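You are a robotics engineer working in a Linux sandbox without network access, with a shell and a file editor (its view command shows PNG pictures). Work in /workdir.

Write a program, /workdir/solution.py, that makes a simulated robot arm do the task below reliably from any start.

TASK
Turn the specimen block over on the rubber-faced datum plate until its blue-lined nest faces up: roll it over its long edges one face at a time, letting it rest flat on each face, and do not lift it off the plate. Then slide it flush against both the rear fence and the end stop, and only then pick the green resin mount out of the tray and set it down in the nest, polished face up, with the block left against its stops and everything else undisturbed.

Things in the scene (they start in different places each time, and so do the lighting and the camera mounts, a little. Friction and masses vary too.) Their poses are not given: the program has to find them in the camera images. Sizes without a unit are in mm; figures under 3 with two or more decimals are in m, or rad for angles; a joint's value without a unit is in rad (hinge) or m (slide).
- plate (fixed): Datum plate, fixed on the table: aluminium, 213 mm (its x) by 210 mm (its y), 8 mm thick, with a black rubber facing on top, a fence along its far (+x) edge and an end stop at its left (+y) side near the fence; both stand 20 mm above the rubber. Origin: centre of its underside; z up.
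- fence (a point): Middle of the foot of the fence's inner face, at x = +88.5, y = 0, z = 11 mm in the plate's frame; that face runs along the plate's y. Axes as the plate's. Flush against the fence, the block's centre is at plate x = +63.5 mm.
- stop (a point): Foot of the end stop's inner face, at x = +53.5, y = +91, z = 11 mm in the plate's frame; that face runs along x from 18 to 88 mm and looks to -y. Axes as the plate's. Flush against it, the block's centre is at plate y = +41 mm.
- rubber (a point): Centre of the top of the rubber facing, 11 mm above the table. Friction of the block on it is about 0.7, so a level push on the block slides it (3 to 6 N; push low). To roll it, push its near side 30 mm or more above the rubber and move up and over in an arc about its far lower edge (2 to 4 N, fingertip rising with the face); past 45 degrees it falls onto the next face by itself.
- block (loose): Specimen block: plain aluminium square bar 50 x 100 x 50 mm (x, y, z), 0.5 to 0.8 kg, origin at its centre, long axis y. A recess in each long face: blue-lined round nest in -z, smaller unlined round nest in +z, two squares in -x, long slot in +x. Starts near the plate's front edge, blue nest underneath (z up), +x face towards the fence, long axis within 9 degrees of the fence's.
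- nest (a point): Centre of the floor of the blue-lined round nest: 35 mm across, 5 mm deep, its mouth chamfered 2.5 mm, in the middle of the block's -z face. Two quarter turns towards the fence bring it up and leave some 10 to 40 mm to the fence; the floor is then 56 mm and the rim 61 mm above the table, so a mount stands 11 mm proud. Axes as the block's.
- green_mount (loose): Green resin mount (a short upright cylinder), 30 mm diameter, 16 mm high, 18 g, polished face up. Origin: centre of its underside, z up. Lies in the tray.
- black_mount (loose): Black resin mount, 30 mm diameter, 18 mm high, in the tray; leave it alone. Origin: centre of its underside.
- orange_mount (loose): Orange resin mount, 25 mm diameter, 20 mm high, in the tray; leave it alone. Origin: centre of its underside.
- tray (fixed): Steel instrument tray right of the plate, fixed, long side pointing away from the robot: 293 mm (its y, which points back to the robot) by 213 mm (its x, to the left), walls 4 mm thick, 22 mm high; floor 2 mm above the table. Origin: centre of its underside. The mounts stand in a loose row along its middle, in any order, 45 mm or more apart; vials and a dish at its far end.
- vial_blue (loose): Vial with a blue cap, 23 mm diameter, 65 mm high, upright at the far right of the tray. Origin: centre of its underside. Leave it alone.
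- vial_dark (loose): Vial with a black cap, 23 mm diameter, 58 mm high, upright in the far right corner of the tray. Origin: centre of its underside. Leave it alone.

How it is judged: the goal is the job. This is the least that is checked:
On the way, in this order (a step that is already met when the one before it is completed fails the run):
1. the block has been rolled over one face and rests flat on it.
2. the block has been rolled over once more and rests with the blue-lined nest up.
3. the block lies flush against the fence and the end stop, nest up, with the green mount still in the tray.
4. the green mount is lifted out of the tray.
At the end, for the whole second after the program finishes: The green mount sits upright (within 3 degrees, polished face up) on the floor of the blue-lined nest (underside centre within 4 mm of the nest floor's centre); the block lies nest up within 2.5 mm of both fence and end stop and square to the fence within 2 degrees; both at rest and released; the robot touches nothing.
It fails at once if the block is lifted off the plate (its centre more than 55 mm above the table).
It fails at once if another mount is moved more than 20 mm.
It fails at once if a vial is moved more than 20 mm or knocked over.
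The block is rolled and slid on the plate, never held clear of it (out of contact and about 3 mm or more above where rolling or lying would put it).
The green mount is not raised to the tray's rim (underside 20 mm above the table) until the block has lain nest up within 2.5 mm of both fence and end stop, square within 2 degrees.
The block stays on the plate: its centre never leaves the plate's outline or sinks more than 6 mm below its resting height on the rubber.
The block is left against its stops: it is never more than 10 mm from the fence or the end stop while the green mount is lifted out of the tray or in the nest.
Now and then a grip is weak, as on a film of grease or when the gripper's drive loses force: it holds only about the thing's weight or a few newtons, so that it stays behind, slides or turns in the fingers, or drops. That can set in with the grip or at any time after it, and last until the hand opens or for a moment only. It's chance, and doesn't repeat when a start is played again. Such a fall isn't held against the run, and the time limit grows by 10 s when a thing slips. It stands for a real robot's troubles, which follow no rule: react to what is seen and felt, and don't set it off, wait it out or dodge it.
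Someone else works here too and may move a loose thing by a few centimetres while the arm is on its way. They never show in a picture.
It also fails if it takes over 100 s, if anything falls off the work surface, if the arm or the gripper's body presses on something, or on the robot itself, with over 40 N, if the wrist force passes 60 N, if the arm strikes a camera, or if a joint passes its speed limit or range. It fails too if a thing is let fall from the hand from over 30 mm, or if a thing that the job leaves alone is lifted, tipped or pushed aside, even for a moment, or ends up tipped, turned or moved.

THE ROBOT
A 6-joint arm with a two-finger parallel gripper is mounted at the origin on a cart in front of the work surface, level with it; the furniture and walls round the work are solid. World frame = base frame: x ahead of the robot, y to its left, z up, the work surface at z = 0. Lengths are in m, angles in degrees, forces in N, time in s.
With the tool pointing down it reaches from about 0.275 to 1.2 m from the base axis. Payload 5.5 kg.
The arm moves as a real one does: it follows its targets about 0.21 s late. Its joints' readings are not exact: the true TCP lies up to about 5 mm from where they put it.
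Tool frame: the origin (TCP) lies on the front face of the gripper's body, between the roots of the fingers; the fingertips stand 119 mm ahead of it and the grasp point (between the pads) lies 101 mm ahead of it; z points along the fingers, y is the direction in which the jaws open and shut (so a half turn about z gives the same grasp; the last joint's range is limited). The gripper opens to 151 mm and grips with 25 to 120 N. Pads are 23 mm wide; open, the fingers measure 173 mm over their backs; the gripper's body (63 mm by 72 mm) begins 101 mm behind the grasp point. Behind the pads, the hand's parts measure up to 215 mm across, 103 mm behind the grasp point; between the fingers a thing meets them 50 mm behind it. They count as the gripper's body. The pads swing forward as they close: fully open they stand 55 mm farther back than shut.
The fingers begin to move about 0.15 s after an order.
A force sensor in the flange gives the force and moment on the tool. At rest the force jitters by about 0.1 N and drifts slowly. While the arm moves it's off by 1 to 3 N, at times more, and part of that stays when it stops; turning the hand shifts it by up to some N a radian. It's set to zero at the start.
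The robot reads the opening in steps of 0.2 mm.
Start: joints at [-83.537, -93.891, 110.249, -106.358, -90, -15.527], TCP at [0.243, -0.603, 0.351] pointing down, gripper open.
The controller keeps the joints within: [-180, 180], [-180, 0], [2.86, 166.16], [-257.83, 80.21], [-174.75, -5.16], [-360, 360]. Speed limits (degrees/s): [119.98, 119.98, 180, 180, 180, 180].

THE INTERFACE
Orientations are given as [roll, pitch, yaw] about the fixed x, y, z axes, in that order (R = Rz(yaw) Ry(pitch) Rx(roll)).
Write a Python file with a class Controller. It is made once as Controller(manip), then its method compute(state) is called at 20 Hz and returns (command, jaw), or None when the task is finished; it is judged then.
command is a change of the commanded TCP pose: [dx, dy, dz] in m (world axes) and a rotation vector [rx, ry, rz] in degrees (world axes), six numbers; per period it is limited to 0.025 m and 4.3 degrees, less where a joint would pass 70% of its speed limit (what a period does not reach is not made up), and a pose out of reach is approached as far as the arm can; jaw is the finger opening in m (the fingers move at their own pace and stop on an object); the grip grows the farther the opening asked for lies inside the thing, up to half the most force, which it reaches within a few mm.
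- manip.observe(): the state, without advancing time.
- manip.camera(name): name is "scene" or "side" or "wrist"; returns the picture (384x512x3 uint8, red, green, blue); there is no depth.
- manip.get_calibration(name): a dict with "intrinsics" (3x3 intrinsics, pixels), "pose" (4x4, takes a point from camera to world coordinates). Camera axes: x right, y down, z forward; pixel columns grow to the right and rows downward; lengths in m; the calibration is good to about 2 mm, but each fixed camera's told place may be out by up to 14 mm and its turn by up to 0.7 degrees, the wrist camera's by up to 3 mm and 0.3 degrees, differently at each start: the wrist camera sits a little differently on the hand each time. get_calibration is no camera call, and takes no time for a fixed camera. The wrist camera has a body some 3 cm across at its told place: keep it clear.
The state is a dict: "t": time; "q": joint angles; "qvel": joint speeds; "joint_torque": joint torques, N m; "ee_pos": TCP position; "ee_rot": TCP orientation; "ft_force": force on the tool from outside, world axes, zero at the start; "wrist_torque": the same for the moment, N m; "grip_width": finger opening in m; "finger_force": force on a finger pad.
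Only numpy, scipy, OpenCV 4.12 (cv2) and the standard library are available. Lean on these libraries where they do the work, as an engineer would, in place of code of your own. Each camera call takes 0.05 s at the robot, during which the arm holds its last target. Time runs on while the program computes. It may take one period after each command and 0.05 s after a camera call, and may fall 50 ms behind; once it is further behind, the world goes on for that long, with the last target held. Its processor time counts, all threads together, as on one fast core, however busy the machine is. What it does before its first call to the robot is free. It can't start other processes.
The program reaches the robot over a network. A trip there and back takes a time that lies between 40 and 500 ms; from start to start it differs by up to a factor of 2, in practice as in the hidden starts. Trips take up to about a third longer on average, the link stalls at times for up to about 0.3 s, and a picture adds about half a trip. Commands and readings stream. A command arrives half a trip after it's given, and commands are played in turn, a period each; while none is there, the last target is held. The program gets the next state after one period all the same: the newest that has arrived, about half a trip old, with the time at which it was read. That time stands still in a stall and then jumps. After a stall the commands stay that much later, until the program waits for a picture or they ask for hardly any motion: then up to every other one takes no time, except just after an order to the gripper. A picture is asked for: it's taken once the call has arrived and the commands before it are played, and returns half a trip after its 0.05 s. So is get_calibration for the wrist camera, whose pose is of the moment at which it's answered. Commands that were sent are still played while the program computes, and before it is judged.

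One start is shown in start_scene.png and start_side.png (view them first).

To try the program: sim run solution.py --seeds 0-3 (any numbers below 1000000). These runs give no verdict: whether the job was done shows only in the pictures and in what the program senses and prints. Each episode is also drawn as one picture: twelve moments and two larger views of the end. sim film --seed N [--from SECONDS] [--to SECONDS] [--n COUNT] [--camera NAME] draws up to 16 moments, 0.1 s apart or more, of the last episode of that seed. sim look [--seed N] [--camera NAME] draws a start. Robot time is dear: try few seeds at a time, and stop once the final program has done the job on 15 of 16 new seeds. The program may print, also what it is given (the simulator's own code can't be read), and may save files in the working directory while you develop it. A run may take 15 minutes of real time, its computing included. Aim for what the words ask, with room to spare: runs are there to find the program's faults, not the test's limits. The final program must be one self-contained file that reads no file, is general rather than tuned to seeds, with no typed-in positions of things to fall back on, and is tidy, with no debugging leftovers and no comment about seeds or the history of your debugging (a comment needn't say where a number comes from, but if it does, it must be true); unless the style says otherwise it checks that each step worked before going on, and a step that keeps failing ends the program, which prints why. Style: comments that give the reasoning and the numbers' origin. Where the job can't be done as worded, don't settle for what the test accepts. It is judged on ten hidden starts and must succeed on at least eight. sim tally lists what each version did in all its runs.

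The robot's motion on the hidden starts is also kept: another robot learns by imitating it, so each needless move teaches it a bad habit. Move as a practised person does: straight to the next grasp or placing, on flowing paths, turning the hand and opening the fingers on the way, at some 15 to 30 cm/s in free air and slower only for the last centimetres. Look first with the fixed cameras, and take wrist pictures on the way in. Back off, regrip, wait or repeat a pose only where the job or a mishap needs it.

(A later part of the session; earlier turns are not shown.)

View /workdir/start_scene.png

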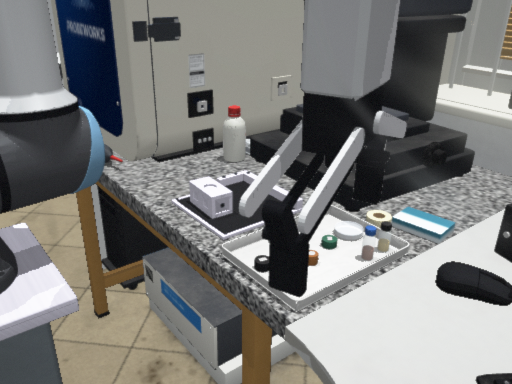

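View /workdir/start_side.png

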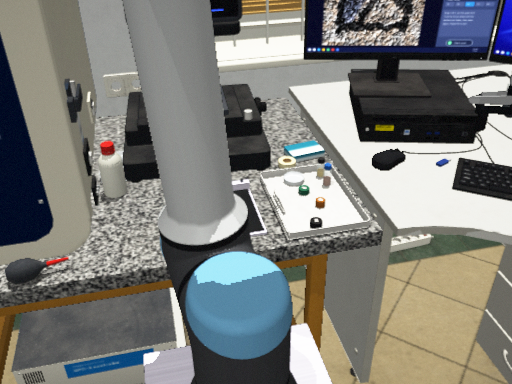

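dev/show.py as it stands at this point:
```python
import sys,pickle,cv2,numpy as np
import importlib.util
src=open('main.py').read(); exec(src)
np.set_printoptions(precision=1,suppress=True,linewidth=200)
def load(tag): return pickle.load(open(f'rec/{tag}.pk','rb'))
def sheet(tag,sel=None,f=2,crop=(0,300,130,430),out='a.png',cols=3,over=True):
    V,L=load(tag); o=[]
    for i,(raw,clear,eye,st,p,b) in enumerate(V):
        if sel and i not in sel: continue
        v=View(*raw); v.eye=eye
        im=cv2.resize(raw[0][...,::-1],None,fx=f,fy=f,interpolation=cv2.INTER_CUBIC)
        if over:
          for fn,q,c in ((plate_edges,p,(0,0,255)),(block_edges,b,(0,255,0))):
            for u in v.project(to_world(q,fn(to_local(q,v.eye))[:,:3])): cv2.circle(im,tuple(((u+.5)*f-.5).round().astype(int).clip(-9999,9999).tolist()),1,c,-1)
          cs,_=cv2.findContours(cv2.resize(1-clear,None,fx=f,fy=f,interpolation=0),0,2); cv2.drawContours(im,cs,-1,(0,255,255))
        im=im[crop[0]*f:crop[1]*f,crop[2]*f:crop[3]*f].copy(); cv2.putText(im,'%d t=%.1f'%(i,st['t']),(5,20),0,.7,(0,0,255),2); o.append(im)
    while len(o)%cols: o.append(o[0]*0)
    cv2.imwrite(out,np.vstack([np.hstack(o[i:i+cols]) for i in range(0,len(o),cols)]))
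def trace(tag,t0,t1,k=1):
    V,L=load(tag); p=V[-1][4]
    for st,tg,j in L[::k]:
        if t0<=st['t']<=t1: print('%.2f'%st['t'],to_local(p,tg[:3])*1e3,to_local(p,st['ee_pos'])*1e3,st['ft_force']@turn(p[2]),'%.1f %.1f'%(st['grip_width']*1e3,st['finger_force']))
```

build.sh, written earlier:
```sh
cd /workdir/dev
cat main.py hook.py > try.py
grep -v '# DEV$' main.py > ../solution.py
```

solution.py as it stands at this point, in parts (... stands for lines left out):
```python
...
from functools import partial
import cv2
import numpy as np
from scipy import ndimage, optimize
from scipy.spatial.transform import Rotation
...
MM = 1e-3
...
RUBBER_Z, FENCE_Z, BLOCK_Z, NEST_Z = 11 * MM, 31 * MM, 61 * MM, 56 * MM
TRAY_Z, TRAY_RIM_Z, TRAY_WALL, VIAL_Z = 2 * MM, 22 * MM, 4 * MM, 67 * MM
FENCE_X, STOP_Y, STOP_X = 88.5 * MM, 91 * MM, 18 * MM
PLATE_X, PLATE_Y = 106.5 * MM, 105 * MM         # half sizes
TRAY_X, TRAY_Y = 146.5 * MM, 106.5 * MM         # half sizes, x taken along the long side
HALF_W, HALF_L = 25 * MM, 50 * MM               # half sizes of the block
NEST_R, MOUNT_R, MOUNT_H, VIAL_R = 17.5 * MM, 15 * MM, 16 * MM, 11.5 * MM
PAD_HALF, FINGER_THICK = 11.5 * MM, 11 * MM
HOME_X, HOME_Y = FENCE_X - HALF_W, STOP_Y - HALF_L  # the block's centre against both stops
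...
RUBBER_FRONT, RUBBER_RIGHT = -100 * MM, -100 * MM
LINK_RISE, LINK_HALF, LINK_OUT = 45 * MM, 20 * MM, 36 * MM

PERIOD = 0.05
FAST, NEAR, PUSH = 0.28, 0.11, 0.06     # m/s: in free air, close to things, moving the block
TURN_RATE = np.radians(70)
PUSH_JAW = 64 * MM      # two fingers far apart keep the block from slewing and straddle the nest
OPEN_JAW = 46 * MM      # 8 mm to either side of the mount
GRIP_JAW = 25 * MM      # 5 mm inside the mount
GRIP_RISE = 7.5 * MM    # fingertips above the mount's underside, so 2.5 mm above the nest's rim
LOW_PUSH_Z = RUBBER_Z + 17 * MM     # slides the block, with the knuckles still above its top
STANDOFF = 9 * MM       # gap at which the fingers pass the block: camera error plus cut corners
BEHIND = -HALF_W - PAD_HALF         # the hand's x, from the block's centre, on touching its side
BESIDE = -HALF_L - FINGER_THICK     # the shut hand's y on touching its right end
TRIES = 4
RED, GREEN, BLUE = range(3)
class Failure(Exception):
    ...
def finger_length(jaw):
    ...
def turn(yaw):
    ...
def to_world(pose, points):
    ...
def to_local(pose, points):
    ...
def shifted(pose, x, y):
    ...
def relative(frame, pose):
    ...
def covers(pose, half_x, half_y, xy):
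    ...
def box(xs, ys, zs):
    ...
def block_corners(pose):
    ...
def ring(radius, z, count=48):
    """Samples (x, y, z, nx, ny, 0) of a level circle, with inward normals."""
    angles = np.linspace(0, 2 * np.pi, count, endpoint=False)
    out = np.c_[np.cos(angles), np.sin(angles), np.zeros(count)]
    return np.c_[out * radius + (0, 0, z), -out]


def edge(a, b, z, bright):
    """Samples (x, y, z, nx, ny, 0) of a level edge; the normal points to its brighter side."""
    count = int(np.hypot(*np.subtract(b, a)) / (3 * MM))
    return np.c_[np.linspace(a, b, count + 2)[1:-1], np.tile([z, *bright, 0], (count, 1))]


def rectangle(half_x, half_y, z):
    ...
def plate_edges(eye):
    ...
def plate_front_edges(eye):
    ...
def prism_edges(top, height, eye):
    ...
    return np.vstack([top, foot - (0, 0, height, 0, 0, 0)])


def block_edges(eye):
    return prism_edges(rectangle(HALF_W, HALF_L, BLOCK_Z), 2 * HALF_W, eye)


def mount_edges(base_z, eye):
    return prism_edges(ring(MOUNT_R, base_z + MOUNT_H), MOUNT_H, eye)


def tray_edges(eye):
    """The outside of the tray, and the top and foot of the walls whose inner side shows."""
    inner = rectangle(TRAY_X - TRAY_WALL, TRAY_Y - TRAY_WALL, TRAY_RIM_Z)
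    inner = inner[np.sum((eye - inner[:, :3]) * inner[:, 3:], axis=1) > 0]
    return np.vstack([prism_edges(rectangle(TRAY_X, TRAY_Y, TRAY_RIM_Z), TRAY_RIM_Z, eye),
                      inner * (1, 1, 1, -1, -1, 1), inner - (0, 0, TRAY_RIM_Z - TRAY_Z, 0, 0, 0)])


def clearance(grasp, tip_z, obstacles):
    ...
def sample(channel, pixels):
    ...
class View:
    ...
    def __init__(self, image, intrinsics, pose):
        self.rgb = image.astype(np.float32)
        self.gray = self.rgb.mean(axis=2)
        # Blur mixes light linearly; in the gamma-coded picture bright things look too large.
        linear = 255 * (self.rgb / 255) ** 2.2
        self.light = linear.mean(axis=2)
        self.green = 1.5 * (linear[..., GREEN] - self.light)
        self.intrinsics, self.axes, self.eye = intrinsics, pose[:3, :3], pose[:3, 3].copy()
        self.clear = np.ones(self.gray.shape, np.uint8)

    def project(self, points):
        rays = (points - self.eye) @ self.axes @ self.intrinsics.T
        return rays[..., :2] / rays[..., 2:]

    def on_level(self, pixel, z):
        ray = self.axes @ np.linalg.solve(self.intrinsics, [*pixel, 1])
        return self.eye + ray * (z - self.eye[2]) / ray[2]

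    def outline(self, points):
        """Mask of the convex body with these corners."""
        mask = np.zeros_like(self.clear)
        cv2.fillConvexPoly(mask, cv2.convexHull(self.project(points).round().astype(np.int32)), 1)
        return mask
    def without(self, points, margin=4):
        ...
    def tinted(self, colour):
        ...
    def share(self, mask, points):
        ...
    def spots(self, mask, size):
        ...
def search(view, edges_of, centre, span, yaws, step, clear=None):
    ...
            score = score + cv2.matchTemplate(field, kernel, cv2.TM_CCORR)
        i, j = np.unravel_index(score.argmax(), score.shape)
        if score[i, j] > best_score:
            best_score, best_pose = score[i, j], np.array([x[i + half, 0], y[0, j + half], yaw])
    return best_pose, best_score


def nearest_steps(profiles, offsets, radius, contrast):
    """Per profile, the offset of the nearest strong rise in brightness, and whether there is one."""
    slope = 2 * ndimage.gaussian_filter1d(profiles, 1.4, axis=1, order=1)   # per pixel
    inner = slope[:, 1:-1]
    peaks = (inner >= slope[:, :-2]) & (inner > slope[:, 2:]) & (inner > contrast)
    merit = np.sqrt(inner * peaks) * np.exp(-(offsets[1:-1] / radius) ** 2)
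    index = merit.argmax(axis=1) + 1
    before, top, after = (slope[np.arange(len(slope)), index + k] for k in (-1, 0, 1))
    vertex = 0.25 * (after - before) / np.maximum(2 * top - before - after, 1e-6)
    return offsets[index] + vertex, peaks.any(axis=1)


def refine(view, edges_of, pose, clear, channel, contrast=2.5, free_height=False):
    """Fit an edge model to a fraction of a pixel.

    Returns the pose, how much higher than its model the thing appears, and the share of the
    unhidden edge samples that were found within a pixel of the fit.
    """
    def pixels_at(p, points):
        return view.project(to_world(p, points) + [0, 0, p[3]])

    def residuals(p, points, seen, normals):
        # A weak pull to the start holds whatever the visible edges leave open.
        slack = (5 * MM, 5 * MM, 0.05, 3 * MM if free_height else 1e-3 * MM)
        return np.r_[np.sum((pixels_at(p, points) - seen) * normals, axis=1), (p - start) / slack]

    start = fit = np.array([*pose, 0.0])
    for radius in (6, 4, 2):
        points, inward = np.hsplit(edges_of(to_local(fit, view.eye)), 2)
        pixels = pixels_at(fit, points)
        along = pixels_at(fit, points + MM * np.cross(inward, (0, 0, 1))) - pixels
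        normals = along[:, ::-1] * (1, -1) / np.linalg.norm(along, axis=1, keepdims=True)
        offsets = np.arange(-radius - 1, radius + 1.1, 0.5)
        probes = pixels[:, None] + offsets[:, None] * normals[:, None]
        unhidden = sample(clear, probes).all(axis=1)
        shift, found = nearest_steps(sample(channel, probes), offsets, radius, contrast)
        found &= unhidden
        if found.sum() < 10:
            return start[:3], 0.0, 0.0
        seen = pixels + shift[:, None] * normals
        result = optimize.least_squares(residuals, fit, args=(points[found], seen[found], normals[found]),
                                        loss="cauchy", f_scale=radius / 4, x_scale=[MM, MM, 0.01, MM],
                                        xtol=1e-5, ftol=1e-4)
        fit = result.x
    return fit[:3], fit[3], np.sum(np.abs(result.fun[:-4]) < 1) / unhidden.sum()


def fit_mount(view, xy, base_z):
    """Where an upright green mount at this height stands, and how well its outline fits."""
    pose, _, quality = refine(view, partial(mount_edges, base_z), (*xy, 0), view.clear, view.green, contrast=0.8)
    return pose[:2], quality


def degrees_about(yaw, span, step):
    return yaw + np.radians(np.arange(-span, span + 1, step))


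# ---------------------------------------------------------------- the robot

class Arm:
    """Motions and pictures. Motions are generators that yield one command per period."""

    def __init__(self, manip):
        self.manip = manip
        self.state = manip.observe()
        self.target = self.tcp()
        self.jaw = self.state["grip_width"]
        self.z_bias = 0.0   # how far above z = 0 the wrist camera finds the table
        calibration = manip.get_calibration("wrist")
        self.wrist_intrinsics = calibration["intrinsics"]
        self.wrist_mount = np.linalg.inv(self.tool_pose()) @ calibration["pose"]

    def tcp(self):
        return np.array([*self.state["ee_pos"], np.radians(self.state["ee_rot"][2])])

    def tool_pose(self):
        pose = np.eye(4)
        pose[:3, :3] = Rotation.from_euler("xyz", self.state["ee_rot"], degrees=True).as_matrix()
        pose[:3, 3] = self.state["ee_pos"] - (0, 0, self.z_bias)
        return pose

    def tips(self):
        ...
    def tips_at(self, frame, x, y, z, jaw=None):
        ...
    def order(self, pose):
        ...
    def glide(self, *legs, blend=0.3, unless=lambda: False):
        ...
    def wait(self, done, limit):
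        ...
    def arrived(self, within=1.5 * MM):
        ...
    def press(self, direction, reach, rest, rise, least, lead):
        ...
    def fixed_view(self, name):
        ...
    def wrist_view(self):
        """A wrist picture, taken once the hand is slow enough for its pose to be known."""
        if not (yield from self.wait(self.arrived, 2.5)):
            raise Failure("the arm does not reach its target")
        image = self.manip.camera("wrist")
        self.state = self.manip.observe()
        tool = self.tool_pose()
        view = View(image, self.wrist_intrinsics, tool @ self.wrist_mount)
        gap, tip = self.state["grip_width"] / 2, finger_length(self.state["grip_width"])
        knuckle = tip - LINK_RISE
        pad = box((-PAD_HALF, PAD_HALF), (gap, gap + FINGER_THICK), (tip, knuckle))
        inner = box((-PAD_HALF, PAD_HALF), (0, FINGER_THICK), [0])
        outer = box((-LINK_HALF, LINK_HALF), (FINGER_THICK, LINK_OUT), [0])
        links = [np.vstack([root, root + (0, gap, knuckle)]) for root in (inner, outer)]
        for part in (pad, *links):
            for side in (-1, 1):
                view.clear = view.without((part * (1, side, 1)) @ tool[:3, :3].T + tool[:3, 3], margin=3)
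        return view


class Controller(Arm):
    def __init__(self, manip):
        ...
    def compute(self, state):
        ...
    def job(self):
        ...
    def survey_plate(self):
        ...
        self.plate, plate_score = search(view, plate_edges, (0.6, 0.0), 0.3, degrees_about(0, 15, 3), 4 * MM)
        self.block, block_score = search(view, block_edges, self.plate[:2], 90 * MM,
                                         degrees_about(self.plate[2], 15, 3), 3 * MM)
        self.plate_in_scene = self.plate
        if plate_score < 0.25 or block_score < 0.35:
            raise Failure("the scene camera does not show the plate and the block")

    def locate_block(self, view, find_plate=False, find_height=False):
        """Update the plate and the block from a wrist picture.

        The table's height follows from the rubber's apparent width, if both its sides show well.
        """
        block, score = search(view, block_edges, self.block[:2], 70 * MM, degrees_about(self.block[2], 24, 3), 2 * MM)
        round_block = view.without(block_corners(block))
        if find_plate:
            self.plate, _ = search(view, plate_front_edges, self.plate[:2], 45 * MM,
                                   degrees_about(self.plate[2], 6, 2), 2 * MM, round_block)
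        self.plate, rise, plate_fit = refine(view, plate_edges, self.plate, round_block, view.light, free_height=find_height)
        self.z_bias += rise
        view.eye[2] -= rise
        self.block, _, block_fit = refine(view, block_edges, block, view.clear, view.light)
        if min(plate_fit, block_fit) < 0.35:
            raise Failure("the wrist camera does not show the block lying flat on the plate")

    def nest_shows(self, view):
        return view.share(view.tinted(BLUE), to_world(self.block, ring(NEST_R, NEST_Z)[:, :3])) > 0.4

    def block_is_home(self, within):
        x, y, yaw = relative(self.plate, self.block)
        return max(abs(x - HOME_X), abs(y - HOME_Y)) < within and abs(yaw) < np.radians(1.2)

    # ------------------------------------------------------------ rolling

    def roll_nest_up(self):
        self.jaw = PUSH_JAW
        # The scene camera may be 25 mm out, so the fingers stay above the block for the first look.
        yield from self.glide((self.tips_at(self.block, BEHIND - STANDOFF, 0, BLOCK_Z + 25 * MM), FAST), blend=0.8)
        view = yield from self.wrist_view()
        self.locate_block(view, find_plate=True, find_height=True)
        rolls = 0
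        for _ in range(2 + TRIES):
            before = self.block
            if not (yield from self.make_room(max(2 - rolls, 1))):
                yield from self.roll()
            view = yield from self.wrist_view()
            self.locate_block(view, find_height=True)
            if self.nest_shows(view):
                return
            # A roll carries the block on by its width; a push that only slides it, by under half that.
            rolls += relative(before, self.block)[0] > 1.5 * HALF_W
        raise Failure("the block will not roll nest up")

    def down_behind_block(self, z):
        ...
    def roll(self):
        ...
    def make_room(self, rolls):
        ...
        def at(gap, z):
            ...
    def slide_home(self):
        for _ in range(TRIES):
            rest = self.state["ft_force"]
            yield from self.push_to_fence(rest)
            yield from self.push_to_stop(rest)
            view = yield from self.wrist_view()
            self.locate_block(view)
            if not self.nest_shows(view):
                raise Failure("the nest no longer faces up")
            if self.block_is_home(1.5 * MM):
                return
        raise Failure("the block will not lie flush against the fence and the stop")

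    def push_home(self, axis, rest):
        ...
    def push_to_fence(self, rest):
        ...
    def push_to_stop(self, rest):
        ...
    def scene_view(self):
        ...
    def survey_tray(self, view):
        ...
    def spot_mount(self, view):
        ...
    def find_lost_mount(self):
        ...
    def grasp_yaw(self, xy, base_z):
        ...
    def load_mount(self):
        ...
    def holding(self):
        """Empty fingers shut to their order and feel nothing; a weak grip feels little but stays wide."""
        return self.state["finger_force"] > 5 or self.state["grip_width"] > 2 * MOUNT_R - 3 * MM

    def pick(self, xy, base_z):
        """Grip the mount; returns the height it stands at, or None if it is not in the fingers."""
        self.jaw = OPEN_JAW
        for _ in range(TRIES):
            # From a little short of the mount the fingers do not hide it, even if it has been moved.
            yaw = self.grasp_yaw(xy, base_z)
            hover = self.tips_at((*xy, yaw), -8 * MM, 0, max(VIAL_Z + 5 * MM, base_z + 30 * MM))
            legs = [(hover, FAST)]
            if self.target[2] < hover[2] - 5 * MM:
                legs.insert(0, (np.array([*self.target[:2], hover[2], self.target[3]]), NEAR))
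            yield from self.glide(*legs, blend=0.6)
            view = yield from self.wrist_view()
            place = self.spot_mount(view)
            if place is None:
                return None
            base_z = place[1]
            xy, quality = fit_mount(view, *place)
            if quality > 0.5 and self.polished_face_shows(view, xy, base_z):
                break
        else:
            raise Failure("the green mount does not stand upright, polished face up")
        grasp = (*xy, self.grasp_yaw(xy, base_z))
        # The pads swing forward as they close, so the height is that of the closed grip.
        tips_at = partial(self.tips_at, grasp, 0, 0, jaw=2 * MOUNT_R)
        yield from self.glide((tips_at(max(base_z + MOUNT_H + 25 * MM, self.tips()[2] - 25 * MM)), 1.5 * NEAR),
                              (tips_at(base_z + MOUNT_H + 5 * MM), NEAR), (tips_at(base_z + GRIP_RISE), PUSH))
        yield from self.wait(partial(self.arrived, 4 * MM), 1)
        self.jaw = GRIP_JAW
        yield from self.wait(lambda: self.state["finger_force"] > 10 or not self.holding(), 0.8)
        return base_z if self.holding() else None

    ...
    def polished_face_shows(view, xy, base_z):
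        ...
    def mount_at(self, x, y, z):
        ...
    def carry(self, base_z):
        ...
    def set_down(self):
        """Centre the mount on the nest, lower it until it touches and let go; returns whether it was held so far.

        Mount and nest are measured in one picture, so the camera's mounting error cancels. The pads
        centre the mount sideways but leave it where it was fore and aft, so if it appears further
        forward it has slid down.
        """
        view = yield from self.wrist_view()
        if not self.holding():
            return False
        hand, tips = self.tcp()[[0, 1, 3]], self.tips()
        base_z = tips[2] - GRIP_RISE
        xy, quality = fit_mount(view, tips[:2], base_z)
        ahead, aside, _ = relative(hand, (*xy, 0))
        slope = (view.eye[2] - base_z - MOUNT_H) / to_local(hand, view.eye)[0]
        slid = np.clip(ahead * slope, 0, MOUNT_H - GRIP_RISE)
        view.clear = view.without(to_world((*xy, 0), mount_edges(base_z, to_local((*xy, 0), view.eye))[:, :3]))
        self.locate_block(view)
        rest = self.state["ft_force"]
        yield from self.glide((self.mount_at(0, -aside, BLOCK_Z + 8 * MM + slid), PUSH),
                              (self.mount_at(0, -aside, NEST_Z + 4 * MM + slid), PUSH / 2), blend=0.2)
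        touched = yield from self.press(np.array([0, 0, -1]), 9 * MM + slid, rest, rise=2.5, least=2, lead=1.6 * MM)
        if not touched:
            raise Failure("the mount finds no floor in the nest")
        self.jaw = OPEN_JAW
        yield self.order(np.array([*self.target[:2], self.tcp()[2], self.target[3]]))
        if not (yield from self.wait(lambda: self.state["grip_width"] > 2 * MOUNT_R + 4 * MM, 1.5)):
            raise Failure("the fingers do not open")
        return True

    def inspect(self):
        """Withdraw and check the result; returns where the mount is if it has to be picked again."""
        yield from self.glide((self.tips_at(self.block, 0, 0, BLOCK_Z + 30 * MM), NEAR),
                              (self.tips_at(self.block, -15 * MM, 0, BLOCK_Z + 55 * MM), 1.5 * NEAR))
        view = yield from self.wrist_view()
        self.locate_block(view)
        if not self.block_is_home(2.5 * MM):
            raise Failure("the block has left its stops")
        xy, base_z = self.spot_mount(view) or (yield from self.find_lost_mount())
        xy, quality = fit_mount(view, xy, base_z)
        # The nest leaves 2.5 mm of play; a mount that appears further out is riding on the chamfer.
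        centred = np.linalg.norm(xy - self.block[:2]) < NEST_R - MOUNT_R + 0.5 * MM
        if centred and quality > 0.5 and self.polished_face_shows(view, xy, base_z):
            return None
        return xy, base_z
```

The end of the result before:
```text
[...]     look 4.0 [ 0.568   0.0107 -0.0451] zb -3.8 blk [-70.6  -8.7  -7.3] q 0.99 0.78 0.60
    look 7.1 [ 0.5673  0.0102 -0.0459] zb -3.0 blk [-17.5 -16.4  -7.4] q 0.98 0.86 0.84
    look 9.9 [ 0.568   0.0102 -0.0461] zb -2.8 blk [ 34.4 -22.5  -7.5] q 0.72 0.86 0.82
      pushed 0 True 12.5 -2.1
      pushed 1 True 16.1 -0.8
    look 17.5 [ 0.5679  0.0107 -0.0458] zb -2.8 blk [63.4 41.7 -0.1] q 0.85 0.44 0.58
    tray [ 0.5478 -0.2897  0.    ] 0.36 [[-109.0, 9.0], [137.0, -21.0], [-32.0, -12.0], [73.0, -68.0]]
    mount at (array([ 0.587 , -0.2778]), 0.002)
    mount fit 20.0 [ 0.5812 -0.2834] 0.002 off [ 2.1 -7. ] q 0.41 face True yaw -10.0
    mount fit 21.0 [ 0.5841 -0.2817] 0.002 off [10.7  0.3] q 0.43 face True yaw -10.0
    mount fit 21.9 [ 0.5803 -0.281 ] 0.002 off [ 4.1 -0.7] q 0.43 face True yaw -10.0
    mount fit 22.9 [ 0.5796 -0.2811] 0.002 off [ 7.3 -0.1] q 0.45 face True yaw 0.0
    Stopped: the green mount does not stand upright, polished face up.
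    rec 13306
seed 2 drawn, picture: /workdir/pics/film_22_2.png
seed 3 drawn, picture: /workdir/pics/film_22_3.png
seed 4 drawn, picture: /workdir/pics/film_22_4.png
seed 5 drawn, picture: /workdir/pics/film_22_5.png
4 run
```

```bash
cd /workdir/dev; python3 -c "
from show import *
sheet('13147',[7,8],f=3,crop=(30,270,150,450),cols=2,over=False); a=cv2.imread('a.png')
sheet('13306',[6,7],f=3,crop=(30,270,150,450),cols=2,over=False); b=cv2.imread('a.png')
cv2.imwrite('a.png',np.vstack([a,b])); trace('13147',23,24.8); trace('13147',19.9,21)"
```

View /workdir/dev/a.png

```text
23.02 [ 69.9  42.4 195.1] [ 63.1  43.1 198.3] [ 3.8 -0.9 -0.3] 26.3 46.6
23.07 [ 72.6  42.1 193.8] [ 63.2  43.1 198.2] [ 2.9 -1.3 -0.1] 26.3 46.6
23.12 [ 75.1  41.8 192.5] [ 63.5  43.1 198.1] [ 3.1 -0.9 -0.3] 26.3 46.6
23.18 [ 76.9  41.6 191.1] [ 64.3  43.  197.8] [ 3.1 -1.2 -0.1] 26.3 46.6
23.23 [ 77.7  41.5 189.7] [ 65.6  42.9 197.2] [ 3.1 -0.9  0.4] 26.3 46.6
23.27 [ 77.9  41.4 188.2] [ 67.3  42.7 196.3] [ 3.2 -0.9  0.2] 26.3 46.6
23.32 [ 77.9  41.4 186.7] [ 69.3  42.4 195.4] [ 3.  -0.8 -0.2] 26.3 46.6
23.37 [ 77.9  41.4 185.2] [ 71.1  42.2 194.4] [ 3.2 -1.4 -0.5] 26.3 46.6
23.43 [ 77.9  41.4 183.8] [ 73.3  42.  193. ] [ 3.7 -1.   0.3] 26.3 46.6
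23.48 [ 77.9  41.4 182.8] [ 74.8  41.8 191.7] [ 3.4 -1.3  0.3] 26.3 46.6
23.52 [ 77.9  41.4 182.3] [ 75.9  41.7 190.4] [ 3.4 -0.9  0. ] 26.3 46.6
23.57 [ 77.9  41.4 182.2] [ 76.6  41.6 188.9] [ 3.8 -1.4 -0.5] 26.3 46.6
23.62 [ 77.9  41.4 182.2] [ 77.1  41.5 187.5] [ 3.3 -1.1  0.2] 26.3 46.6
23.68 [ 77.9  41.4 182.2] [ 77.4  41.5 186.1] [ 2.9 -1.4 -0.3] 26.3 46.6
23.73 [ 77.9  41.4 182.2] [ 77.5  41.5 184.9] [ 3.5 -1.4  0.1] 26.3 46.6
23.77 [ 77.9  41.4 182.2] [ 77.6  41.5 184. ] [ 3.3 -1.1 -0.3] 26.3 46.6
23.82 [ 77.9  41.4 182. ] [ 77.7  41.5 183.4] [ 3.4 -1.   0.3] 26.3 46.6
23.88 [ 77.9  41.4 183. ] [ 77.8  41.5 183. ] [-1.1 -0.6  8.7] 26.3 47.4
23.93 [ 77.9  41.4 183. ] [ 77.8  41.5 182.9] [-4.2 -0.2 12.9] 26.3 47.8
23.98 [ 77.9  41.4 183. ] [ 77.9  41.5 182.9] [-5.1 -0.4 14.4] 26.3 48.0
24.02 [ 77.9  41.4 183. ] [ 77.9  41.5 182.9] [-5.8 -0.1 16.1] 26.3 48.2
24.07 [ 77.9  41.4 183. ] [ 77.9  41.5 182.9] [-3.9 -0.6 12.5] 26.3 47.8
24.12 [ 77.9  41.4 183. ] [ 78.   41.5 182.9] [ 3.6 -0.8  0.3] 29.1 9.6
24.18 [ 77.9  41.4 183.3] [ 77.9  41.5 182.8] [ 3.  -1.1  0.6] 36.6 0.0
24.23 [ 77.9  41.4 184.5] [ 77.9  41.5 182.8] [ 3.  -1.   0.7] 44.5 0.0
24.27 [ 77.9  41.3 187.3] [ 77.9  41.5 182.9] [ 3.3 -1.   0.6] 46.0 0.0
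24.32 [ 77.8  41.2 191.6] [ 77.9  41.5 182.9] [ 3.3 -1.   0.5] 46.0 0.0
24.38 [ 77.3  41.1 197. ] [ 77.9  41.4 183. ] [ 3.2 -1.1  0.4] 46.0 0.0
24.43 [ 75.9  41.  203. ] [ 77.8  41.4 183.3] [ 3.4 -1.1 -0.4] 46.0 0.0
24.48 [ 73.3  40.9 209.4] [ 77.8  41.4 184. ] [ 3.8 -1.  -0.7] 46.0 0.0
24.52 [ 69.9  40.9 215.9] [ 77.7  41.3 185.6] [ 3.2 -0.9 -0.7] 46.0 0.0
24.57 [ 66.7  40.8 221.5] [ 77.6  41.3 188.2] [ 3.  -0.5 -1.3] 46.0 0.0
24.62 [ 64.4  40.8 225.3] [ 77.3  41.2 191.8] [ 3.9 -0.3 -1.3] 46.0 0.0
24.68 [ 63.3  40.8 227.2] [ 76.4  41.1 196.2] [ 4.  -0.2 -1.2] 46.0 0.0
24.73 [ 62.9  40.8 227.8] [ 75.   41.  201.4] [ 4.  -0.3 -0.8] 46.0 0.0
24.77 [ 62.9  40.8 227.8] [ 73.1  40.9 206.9] [ 4.4 -0.7  0.4] 46.0 0.0
19.93 [ -30.2 -281.6  123.3] [ -30.3 -281.6  125.3] [ 3.7 -0.3 -0. ] 46.0 0.0
19.98 [ -30.2 -281.6  123.3] [ -30.2 -281.6  124.6] [ 3.6 -0.7  0.3] 46.0 0.0
20.02 [ -30.2 -281.6  123.3] [ -30.2 -281.6  124.1] [ 4.  -0.7  0.1] 46.0 0.0
20.07 [ -30.2 -281.6  123.3] [ -30.2 -281.6  123.8] [ 3.8 -0.8  0.2] 46.0 0.0
20.12 [ -30.2 -281.6  123.3] [ -30.2 -281.6  123.6] [ 3.6 -0.7 -0.3] 43.5 0.0
20.18 [ -30.2 -281.6  123.3] [ -30.2 -281.6  123.5] [ 4.2 -0.8  0.2] 35.7 0.0
20.23 [ -30.2 -281.6  123.4] [ -30.2 -281.6  123.4] [-2.4  3.  23.6] 28.0 24.6
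20.27 [ -30.2 -281.6  123.9] [ -30.1 -281.7  123.8] [-5.2  5.7 21.4] 26.5 47.7
20.32 [ -30.2 -281.6  125.1] [ -30.1 -281.7  123.8] [-4.7  4.9 19.6] 26.3 47.9
20.38 [ -30.2 -281.6  127.4] [ -30.1 -281.7  123.8] [-4.5  4.7 19.4] 26.3 47.9
20.43 [ -30.2 -281.6  131. ] [ -30.1 -281.7  123.9] [-3.8  4.5 18.3] 26.3 47.8
20.48 [ -30.2 -281.6  135.8] [ -30.1 -281.7  123.9] [-1.7  3.2 12.6] 26.3 47.3
20.52 [ -30.1 -281.3  141.6] [ -30.1 -281.6  124.1] [ 4.1 -0.9 -0.8] 26.3 46.6
20.57 [ -29.8 -280.2  147.9] [ -30.2 -281.6  124.6] [ 3.8 -1.1 -0.3] 26.3 46.6
20.62 [ -29.  -277.7  153.9] [ -30.3 -281.5  126. ] [ 3.8 -1.  -0.8] 26.3 46.6
20.68 [ -27.7 -273.1  159.2] [ -30.3 -281.5  128.2] [ 3.3 -1.  -0.7] 26.3 46.6
20.73 [ -25.7 -266.1  163.6] [ -30.3 -281.4  131.4] [ 3.4 -1.5 -0.9] 26.3 46.6
20.77 [ -23.  -256.8  167.1] [ -30.2 -281.2  135.5] [ 3.7 -1.4 -0.9] 26.3 46.6
20.82 [ -19.8 -245.6  169.8] [ -29.9 -280.5  140.3] [ 3.6 -2.  -0.3] 26.3 46.6
20.88 [ -16.2 -233.1  171.9] [ -29.3 -279.   145.4] [ 3.3 -2.  -0.3] 26.3 46.6
20.93 [ -12.4 -219.9  173.9] [ -28.4 -276.1  150.6] [ 3.1 -2.9 -0.4] 26.3 46.6
20.98 [  -8.6 -206.6  175.7] [ -27.  -271.7  155.4] [ 3.1 -2.9 -0.6] 26.3 46.6
```

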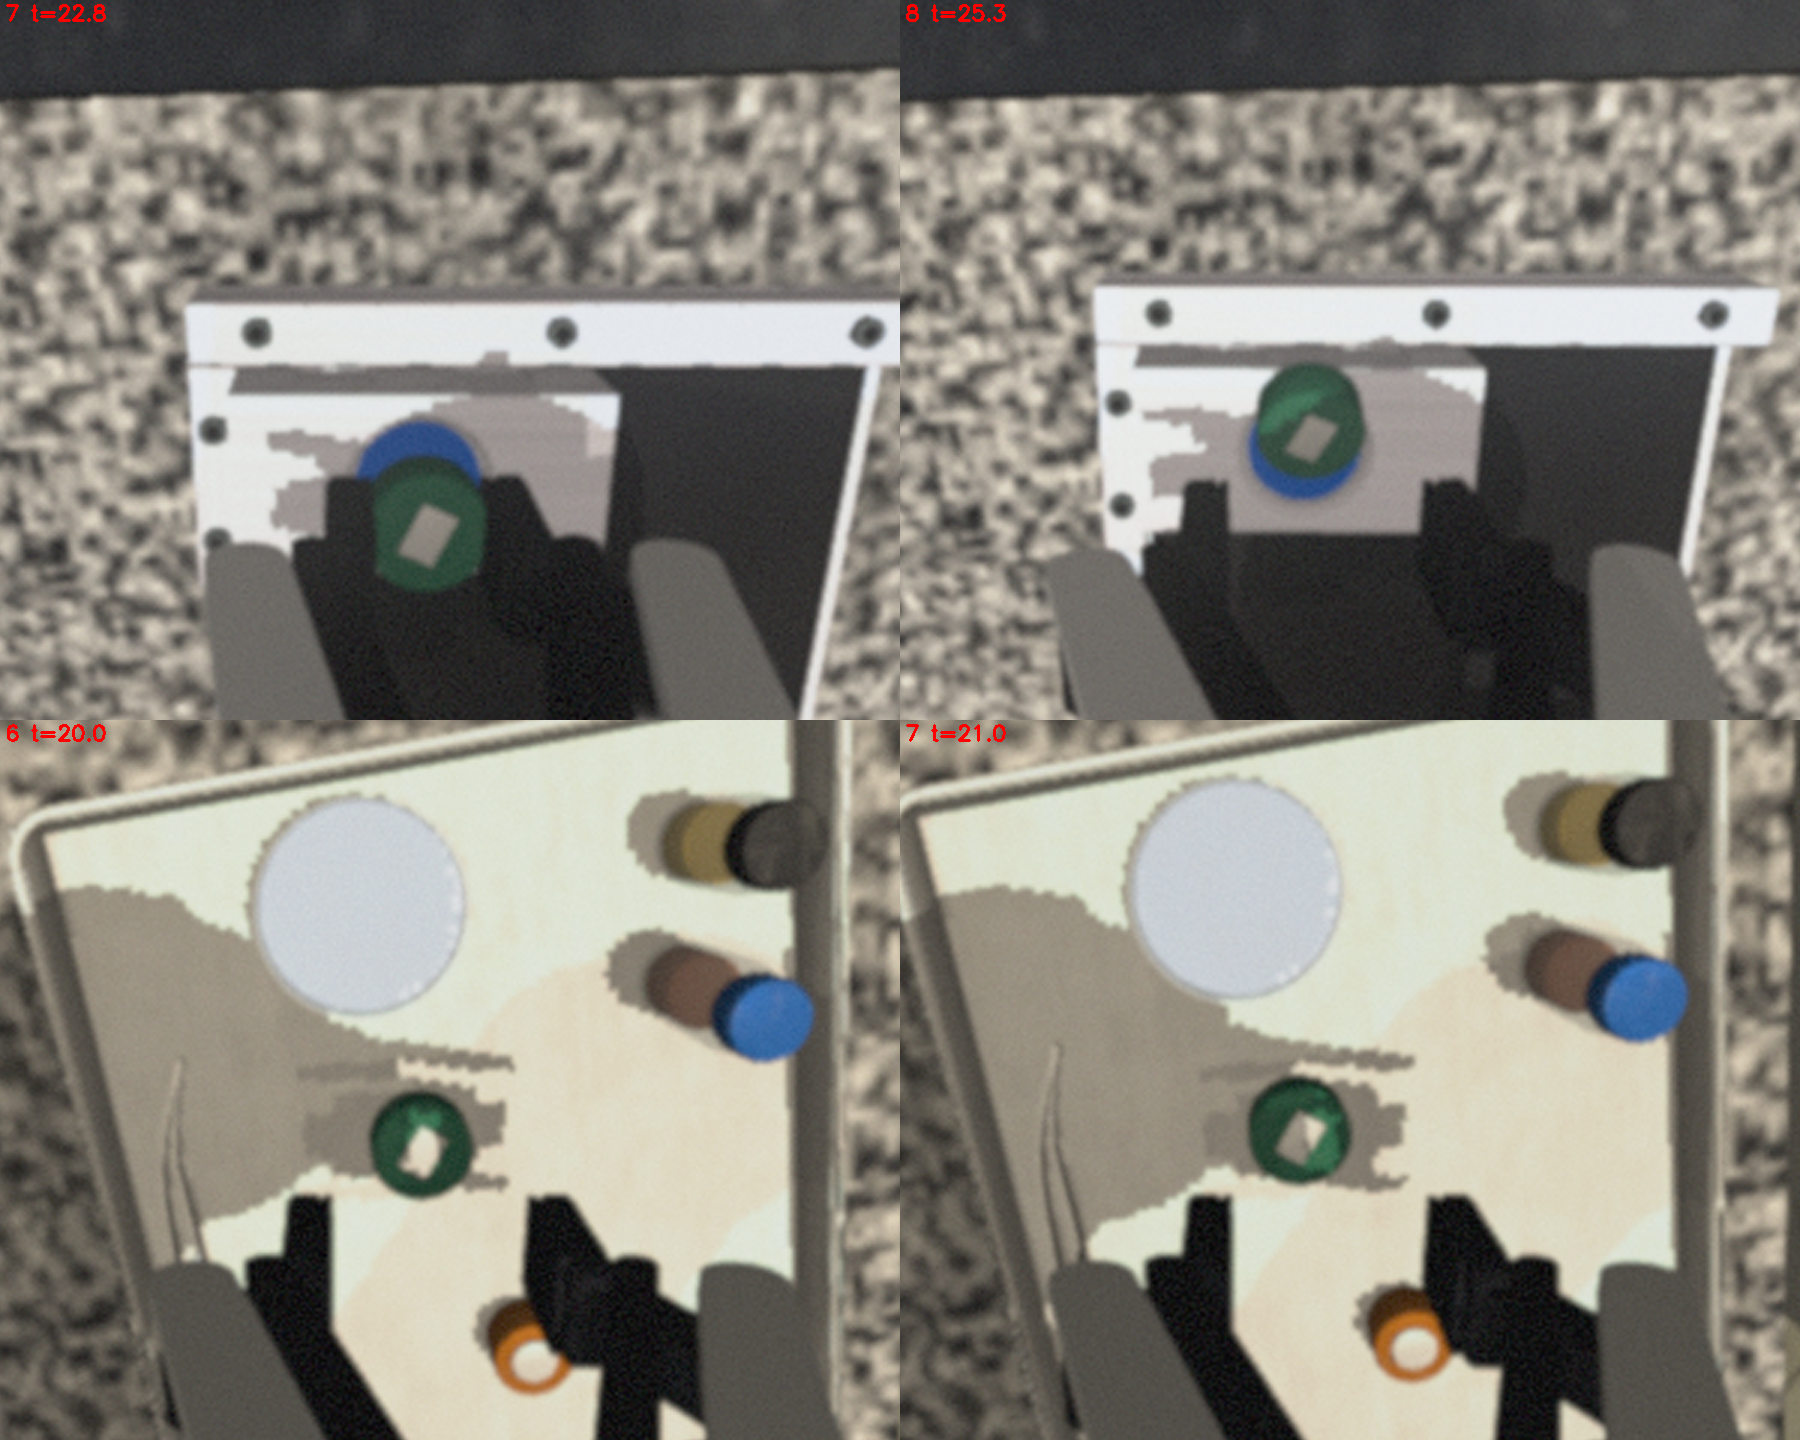

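```bash
cd /workdir/dev; python3 - <<'E'
s=open('main.py').read()
def rep(a,b,n=1):
    global s
    assert s.count(a)==n,(s.count(a),a)
    s=s.replace(a,b)
def between(a,b,new):
    global s
    i=s.index(a); j=s.index(b,i); s=s[:i]+new+s[j:]
rep("GRIP_JAW = 25 * MM      # 5 mm inside the mount","GRIP_JAW = 26 * MM      # 4 mm inside the mount, for a grip of about 35 N")
rep('''self.state["grip_width"] > 2 * MOUNT_R - 3 * MM''','''self.state["grip_width"] > GRIP_JAW + 2 * MM''')
between("def mount_edges(","def tray_edges","")
rep('''        linear = 255 * (self.rgb / 255) ** 2.2
        self.light = linear.mean(axis=2)
        self.green = 1.5 * (linear[..., GREEN] - self.light)
''','''        self.light = 255 * np.mean((self.rgb / 255) ** 2.2, axis=2)
''')
rep('''    def on_level(self, pixel, z):
        ray = self.axes @ np.linalg.solve(self.intrinsics, [*pixel, 1])
        return self.eye + ray * (z - self.eye[2]) / ray[2]
''','''    def on_level(self, pixels, z):
        """Where the rays through these pixels meet the height z."""
        rays = np.insert(np.asarray(pixels, float), 2, 1, axis=-1) @ np.linalg.inv(self.intrinsics).T @ self.axes.T
        return self.eye + rays * (z - self.eye[2]) / rays[..., 2:]
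''')
rep("def nearest_steps(profiles, offsets, radius, contrast):","def nearest_steps(profiles, offsets, radius):")
rep("(inner > contrast)","(inner > 2.5)")
rep("def refine(view, edges_of, pose, clear, channel, contrast=2.5, free_height=False):","def refine(view, edges_of, pose, clear, free_height=False):")
rep("nearest_steps(sample(channel, probes), offsets, radius, contrast)","nearest_steps(sample(view.light, probes), offsets, radius)")
between("def fit_mount(","def degrees_about",'''def fit_mount(view, xy, base_z):
    """Where the green mount near `xy` stands, and the share of its outline that fits an upright one.

    Projected onto the level of its top, an upright cylinder's outline is its top circle swept
    towards the camera. The colour mask may be a little too wide or narrow all round.
    """
    top_z = base_z + MOUNT_H
    nearby = view.outline(to_world((*xy, 0), ring(2 * MOUNT_R, top_z)[:, :3]))
    green = cv2.morphologyEx(view.tinted(GREEN) * nearby, cv2.MORPH_OPEN, np.ones((3, 3)))
    if not green.any():
        return xy, 0.0
    body = cv2.fillConvexPoly(np.zeros_like(green), cv2.convexHull(cv2.findNonZero(green)), 1)
    rim = cv2.findNonZero(cv2.morphologyEx(body, cv2.MORPH_GRADIENT, np.ones((3, 3))) & view.clear)
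    if rim is None or len(rim) < 30:
        return xy, 0.0
    points = view.on_level(rim[:, 0], top_z)[:, :2]
    shrink = MOUNT_H / (view.eye[2] - base_z)

    def residuals(p):
        sweep = (view.eye[:2] - p[:2]) * shrink
        down = np.clip((points - p[:2]) @ sweep / (sweep @ sweep), 0, 1)
        distance = np.linalg.norm(points - p[:2] - np.outer(down, sweep), axis=1)
        return np.r_[distance - MOUNT_R * (1 - shrink * down) - p[2], np.full(5, p[2])] / MM

    result = optimize.least_squares(residuals, [*xy, 0], loss="soft_l1", x_scale=MM)
    return result.x[:2], np.mean(np.abs(result.fun[:-5]) < 1.5) * (abs(result.x[2]) < 2 * MM)


''')
rep("inner = box((-PAD_HALF, PAD_HALF), (0, FINGER_THICK), [0])","inner = box((-PAD_HALF / 2, PAD_HALF / 2), (3 * MM, FINGER_THICK), [0])")
between("    def locate_block(","    def nest_shows",'''    def locate_block(self, view, find_plate=False):
        """Find the block near where it should be, and update the plate and the table's height.

        The height follows from the rubber's apparent width; both its sides show well while rolling.
        """
        block, score = search(view, block_edges, self.block[:2], 55 * MM, degrees_about(self.block[2], 24, 3), 2 * MM)
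        round_block = view.without(block_corners(block))
        if find_plate:
            self.plate, _ = search(view, plate_front_edges, self.plate[:2], 45 * MM,
                                   degrees_about(self.plate[2], 6, 2), 2 * MM, round_block)
        self.plate, rise, plate_fit = refine(view, plate_edges, self.plate, round_block, free_height=True)
        self.z_bias += rise
        view.eye[2] -= rise
        self.block, _, block_fit = refine(view, block_edges, block, view.clear)
        print('look %.1f' % self.state['t'], self.plate, 'zb %.1f' % (self.z_bias * 1e3), 'blk', (relative(self.plate, self.block) * (1e3, 1e3, 57.3)).round(1), 'q %.2f %.2f %.2f' % (plate_fit, score, block_fit))  # DEV
        if min(plate_fit, block_fit) < 0.35:
            raise Failure("the wrist camera does not show the block lying flat on the plate")

    def track_block(self, view):
        """Update the plate and the block when the block is near the fence, whose edges resemble its own."""
        self.plate, _, plate_fit = refine(view, plate_edges, self.plate, view.without(block_corners(self.block)))
        self.block, _, block_fit = refine(view, block_edges, self.block, view.clear)
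        print('track %.1f' % self.state['t'], self.plate, 'blk', (relative(self.plate, self.block) * (1e3, 1e3, 57.3)).round(1), 'q %.2f %.2f' % (plate_fit, block_fit))  # DEV
        if min(plate_fit, block_fit) < 0.25:
            raise Failure("the wrist camera does not show the block by its stops")

''')
between("    def nest_shows","    def block_is_home",'''    def find_nest(self, view):
        """The centre of the blue nest if it shows on top of the block, else None."""
        for pixel in view.spots(view.tinted(BLUE), 2 * NEST_R):
            xy = view.on_level(pixel, NEST_Z)[:2]
            if covers(self.block, HALF_W, HALF_L, xy):
                return xy
        return None

''')
rep("self.locate_block(view, find_plate=True, find_height=True)","self.locate_block(view, find_plate=True)")
rep("""            self.locate_block(view, find_height=True)
            if self.nest_shows(view):
""","""            self.locate_block(view)
            print('nest', self.find_nest(view) is not None and (relative(self.block, (*self.find_nest(view), 0)) * 1e3).round(1)[:2])  # DEV
            if self.find_nest(view) is not None:
""")
rep("""            self.locate_block(view)
            if not self.nest_shows(view):
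                raise Failure("the nest no longer faces up")
""","""            nest = self.find_nest(view)
            if nest is None:
                raise Failure("the nest no longer faces up")
            self.block = np.array([*nest, self.plate[2]])
            self.track_block(view)
            print('nest', (relative(self.block, (*nest, 0)) * 1e3).round(1)[:2])  # DEV
""")
rep("""        view.clear = view.without(to_world((*xy, 0), mount_edges(base_z, to_local((*xy, 0), view.eye))[:, :3]))
        self.locate_block(view)
""","""        view.clear = view.without(mount_body(xy, base_z))
        self.track_block(view)
""")
rep('''def edge(a, b''','''def mount_body(xy, base_z):
    return to_world((*xy, 0), np.vstack([ring(MOUNT_R, z)[:, :3] for z in (base_z, base_z + MOUNT_H)]))


def edge(a, b''')
rep("""        yield from self.glide((self.mount_at(0, -aside, BLOCK_Z + 8 * MM + slid), PUSH),
                              (self.mount_at(0, -aside, NEST_Z + 4 * MM + slid), PUSH / 2), blend=0.2)
        touched = yield from self.press(np.array([0, 0, -1]), 9 * MM + slid,""","""        yield from self.glide((self.mount_at(0, -aside, BLOCK_Z + 1.5 * MM + slid), PUSH), blend=0.2)
        touched = yield from self.press(np.array([0, 0, -1]), 12 * MM + slid,""")
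rep("""        self.locate_block(view)
        if not self.block_is_home(2.5 * MM):
            raise Failure("the block has left its stops")
        xy, base_z = self.spot_mount(view) or (yield from self.find_lost_mount())
        xy, quality = fit_mount(view, xy, base_z)
""","""        xy, base_z = self.spot_mount(view) or (yield from self.find_lost_mount())
        xy, quality = fit_mount(view, xy, base_z)
        polished = self.polished_face_shows(view, xy, base_z)
        view.clear = view.without(mount_body(xy, base_z))
        self.track_block(view)
        if not self.block_is_home(2.5 * MM):
            raise Failure("the block has left its stops")
""")
rep("if centred and quality > 0.5 and self.polished_face_shows(view, xy, base_z):","if centred and quality > 0.7 and polished:")
rep("if quality > 0.5 and self.polished","if quality > 0.7 and self.polished")
open('main.py','w').write(s)
E
cat > t4.py <<'E'
from show import *
import glob
np.set_printoptions(precision=1)
for f in sorted(glob.glob('rec/*.pk')):
    V,L=pickle.load(open(f,'rb'))
    for i,(raw,clear,eye,st,p,b) in enumerate(V):
        v=View(*raw); v.eye=eye; v.clear=clear
        if i<6 or raw[1][0,0]>400: continue
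        z=TRAY_Z if st['ee_pos'][1]<-.15 else eye[2]-.10577-finger_length(st['grip_width'])-GRIP_RISE if st['finger_force']>5 else NEST_Z
        for px in v.spots(v.tinted(GREEN),.03)[:1]:
            xy0=v.on_level(px,z+.008)[:2]; xy,q=fit_mount(v,xy0,z); print(f,i,round(z,4),xy0*1e3,xy*1e3,round(q,2))
E
python3 t4.py; sh build.sh; cat try.py touch.py > try2.py; cd ..; sim run dev/try2.py --seeds 2-5
```

```text
rec/04641.pk 6 0.002 [ 508.4 -291.7] [ 508.7 -291.6] 0.94
rec/04641.pk 7 0.0766 [613.6   0.5] [613.6   0.5] 0.0
rec/07514.pk 6 0.002 [ 452.6 -293.3] [ 452.9 -293.2] 0.98
rec/07514.pk 7 0.0766 [605.9   5. ] [605.9   5. ] 0.0
rec/13147.pk 6 0.002 [ 514.7 -292.5] [ 515.  -292.4] 0.95
rec/13147.pk 7 0.0766 [635.6  20.5] [635.6  20.5] 0.0
rec/13147.pk 8 0.056 [647.9  18.5] [648.1  18.7] 0.99
rec/13306.pk 6 0.002 [ 584.2 -282.1] [ 584.5 -282.1] 0.96
rec/13306.pk 7 0.002 [ 583.9 -282. ] [ 584.2 -282. ] 0.99
rec/13306.pk 8 0.002 [ 584.6 -281.5] [ 584.9 -281.5] 0.98
rec/13306.pk 9 0.002 [ 584.3 -281.6] [ 584.6 -281.5] 0.97
seed 2: ran (31.55 s, 0.63 s of it while the program computed)
  peaks (forces smoothed over 0.04 s; joint_speed as a share of its limit): {'wrist_N': 33.12, 'joint_speed': 0.31}
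  printed:
    survey [ 0.548  -0.024  -0.1047] [ 0.488  -0.012  -0.2094] 0.46188584 0.7547009
    look 3.8 [ 0.5478 -0.0323 -0.0921] zb -1.4 blk [-60.6   5.4  -7.3] q 1.00 0.76 0.78
    look 6.7 [ 0.5476 -0.0324 -0.0933] zb -0.9 blk [-11.5  -1.   -7.1] q 1.00 0.85 0.92
    nest False
    look 9.4 [ 0.5477 -0.0324 -0.0922] zb -1.0 blk [37.6 -7.3 -7.3] q 0.96 0.86 0.92
    nest [ 0.2 -0.2]
      pushed 0 True 12.8 2.3
      pushed 1 True 16.0 -0.2
    track 17.3 [ 0.5477 -0.0325 -0.0926] blk [63.5 41.8 -0.1] q 0.97 0.64
    nest [-0.1 -0.1]
    tray [ 0.5413 -0.2981 -0.0349] 0.28 [[33.0, 4.0], [136.0, -15.0], [-105.0, 2.0], [70.0, -70.0]]
    mount at (array([ 0.5035, -0.2965]), 0.002)
    mount fit 19.5 [ 0.5088 -0.2916] 0.002 off [13.3  4.6] q 0.92 face True yaw 0.0
    grip 20.9 0.028006000000000003 22.474814355082344 [-5.809   5.3955 21.4176]
    carried 22.9 0.026961000000000002 33.98924097418785 [ 0.6105 -0.0094  0.0842]
    track 23.3 [ 0.548  -0.0331 -0.0913] blk [63.5 40.9 -0.2] q 0.99 0.80
    in hand ahead -0.6 aside -1.7 slid 0.0 q 1.00
    touch True 25.1 z 2.8 [-6.9464  1.0719 18.1023]
    track 26.6 [ 0.5476 -0.0335 -0.0904] blk [63.7 40.8 -0.3] q 0.99 0.65
    final [-0.1  0.3] 0.056 q 0.93
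    Done: the green mount sits in the nest and the block lies against its stops.
    TOUCH corrected 0.7 raw -0.3
    rec 04641
seed 3: ran (31.87 s, 0.62 s of it while the program computed)
  peaks (forces smoothed over 0.04 s; joint_speed as a share of its limit): {'wrist_N': 36.36, 'joint_speed': 0.29}
  printed:
    survey [ 0.536  -0.044   0.0524] [ 0.47  -0.053  0.   ] 0.47748673 0.70061445
    look 3.6 [ 0.545  -0.0358  0.0284] zb -1.0 blk [-69.7  -6.6  -5.5] q 0.97 0.78 0.73
    look 6.5 [ 0.5439 -0.0366  0.0278] zb -0.7 blk [-18.9 -12.7  -5.5] q 0.97 0.82 0.87
    nest False
    look 9.2 [ 0.5447 -0.0367  0.0269] zb -0.2 blk [ 30.1 -17.4  -5.5] q 0.69 0.82 0.88
    nest [0.3 0.5]
      pushed 0 True 12.3 0.2
      pushed 1 True 15.6 -1.2
    track 16.8 [ 0.5445 -0.0364  0.0274] blk [63.7 41.4  0. ] q 0.70 0.58
    nest [-0.3 -0.5]
    tray [ 0.5577 -0.2971  0.    ] 0.24 [[23.0, -4.0], [131.0, -23.0], [-36.0, -17.0], [67.0, -70.0]]
    mount at (array([ 0.4559, -0.2892]), 0.002)
    mount fit 19.1 [ 0.4529 -0.2931] 0.002 off [ 5.  -3.9] q 0.99 face True yaw 0.0
    grip 20.5 0.028006000000000003 21.711494363844395 [-6.5593  3.6563 19.7892]
    carried 22.6 0.026961000000000002 33.19301202893257 [ 0.5995 -0.0086  0.0843]
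    track 23.1 [ 0.5452 -0.0375  0.0294] blk [63.3 40.1 -0.3] q 0.93 0.34
    in hand ahead -0.5 aside -0.9 slid 0.0 q 0.99
    touch True 25.3 z 0.6 [-3.0373  1.8876  7.1609]
    track 26.8 [ 0.5447 -0.0377  0.0276] blk [63.3 40.3 -0.2] q 0.89 0.41
    final [-0.   0.2] 0.056 q 1.00
    Done: the green mount sits in the nest and the block lies against its stops.
    TOUCH corrected -0.1 raw -0.3
    rec 07514
seed 4: ran (30.56 s, 0.57 s of it while the program computed)
  peaks (forces smoothed over 0.04 s; joint_speed as a share of its limit): {'wrist_N': 32.53, 'joint_speed': 0.31}
  printed:
    survey [ 0.568  -0.008  -0.1047] [ 0.505  -0.011  -0.2094] 0.53852326 0.76695395
    look 3.8 [ 0.5707 -0.0127 -0.0895] zb -4.4 blk [-60.4  -9.   -5.2] q 0.98 0.81 0.82
    look 6.9 [ 0.57   -0.0133 -0.0909] zb -3.9 blk [ -9.3 -14.4  -4.9] q 0.89 0.83 0.85
    nest False
    look 9.6 [ 0.5708 -0.0136 -0.0904] zb -3.7 blk [ 40.5 -18.5  -4.7] q 0.92 0.83 0.78
    nest [0.2 0.4]
      pushed 0 True 12.3 -0.6
      pushed 1 True 15.3 -3.1
    track 16.6 [ 0.5704 -0.0135 -0.0906] blk [63.4 41.8 -0.1] q 0.82 0.57
    nest [-0.3 -0.6]
    tray [ 0.5565 -0.2971  0.    ] 0.44 [[22.0, 13.0], [-114.0, -2.0], [72.0, -72.0]]
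    mount at (array([ 0.5148, -0.2939]), 0.002)
    mount fit 18.8 [ 0.5149 -0.2924] 0.002 off [8.1 1.5] q 0.95 face True yaw 0.0
    grip 20.2 0.028006000000000003 24.5329202136287 [-2.4442  2.6868 22.6792]
    carried 22.3 0.026961000000000002 36.54904916882515 [0.6313 0.0062 0.0842]
    track 22.8 [ 0.571  -0.0146 -0.0876] blk [63.7 40.5 -0.2] q 0.98 0.52
    in hand ahead -1.0 aside -1.5 slid 0.0 q 0.99
    touch True 24.8 z 1.2 [-0.0679  0.5172  3.7272]
    track 26.3 [ 0.5704 -0.0147 -0.0882] blk [63.8 40.3 -0.2] q 0.94 0.55
    final [0.3 1.1] 0.056 q 0.97
    Done: the green mount sits in the nest and the block lies against its stops.
    TOUCH corrected 3.5 raw -0.2
    rec 13147
seed 5: ran (32.85 s, 0.49 s of it while the program computed)
  peaks (forces smoothed over 0.04 s; joint_speed as a share of its limit): {'wrist_N': 37.94, 'joint_speed': 0.31}
  printed:
    survey [ 0.564   0.004  -0.0524] [ 0.498   0.001  -0.1047] 0.50233525 0.6620718
    look 4.0 [ 0.568   0.0107 -0.045 ] zb -3.8 blk [-70.6  -8.7  -7.4] q 0.99 0.78 0.60
    look 7.1 [ 0.5673  0.0102 -0.0457] zb -3.0 blk [-18.2 -16.3  -7.4] q 0.97 0.86 0.86
    nest False
    look 9.9 [ 0.568   0.0102 -0.0462] zb -2.8 blk [ 32.8 -22.3  -7.5] q 0.67 0.86 0.83
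    nest [ 0.3 -0.4]
      pushed 0 True 12.6 -2.1
      pushed 1 True 16.1 -0.8
    track 17.5 [ 0.5679  0.0108 -0.0457] blk [63.4 41.6 -0.1] q 0.85 0.59
    nest [ 0.1 -0.5]
    tray [ 0.5478 -0.2897  0.    ] 0.36 [[-109.0, 9.0], [137.0, -21.0], [-32.0, -12.0], [73.0, -68.0]]
    mount at (array([ 0.5869, -0.2775]), 0.002)
    mount fit 19.9 [ 0.5846 -0.2817] 0.002 off [ 5.7 -4.2] q 0.95 face True yaw 0.0
    grip 21.4 0.028006000000000003 24.09079699506954 [-7.0831  2.2597 23.0672]
    carried 23.5 0.026961000000000002 36.004400476813316 [0.6302 0.0273 0.0842]
    track 24.1 [ 0.5682  0.0098 -0.0445] blk [63.6 40.   0.2] q 0.97 0.53
    in hand ahead -1.8 aside -1.8 slid 0.0 q 1.00
    touch True 26.5 z 0.4 [-2.5196  0.9079  6.4577]
    track 28.1 [ 0.568   0.0096 -0.0449] blk [63.6 40.   0.4] q 0.94 0.46
    final [-0.9 -0.1] 0.056 q 0.97
    Done: the green mount sits in the nest and the block lies against its stops.
    TOUCH corrected 2.6 raw -0.3
    rec 13306
seed 2 drawn, picture: /workdir/pics/film_26_2.png
seed 3 drawn, picture: /workdir/pics/film_26_3.png
seed 4 drawn, picture: /workdir/pics/film_26_4.png
seed 5 drawn, picture: /workdir/pics/film_26_5.png
4 run
```

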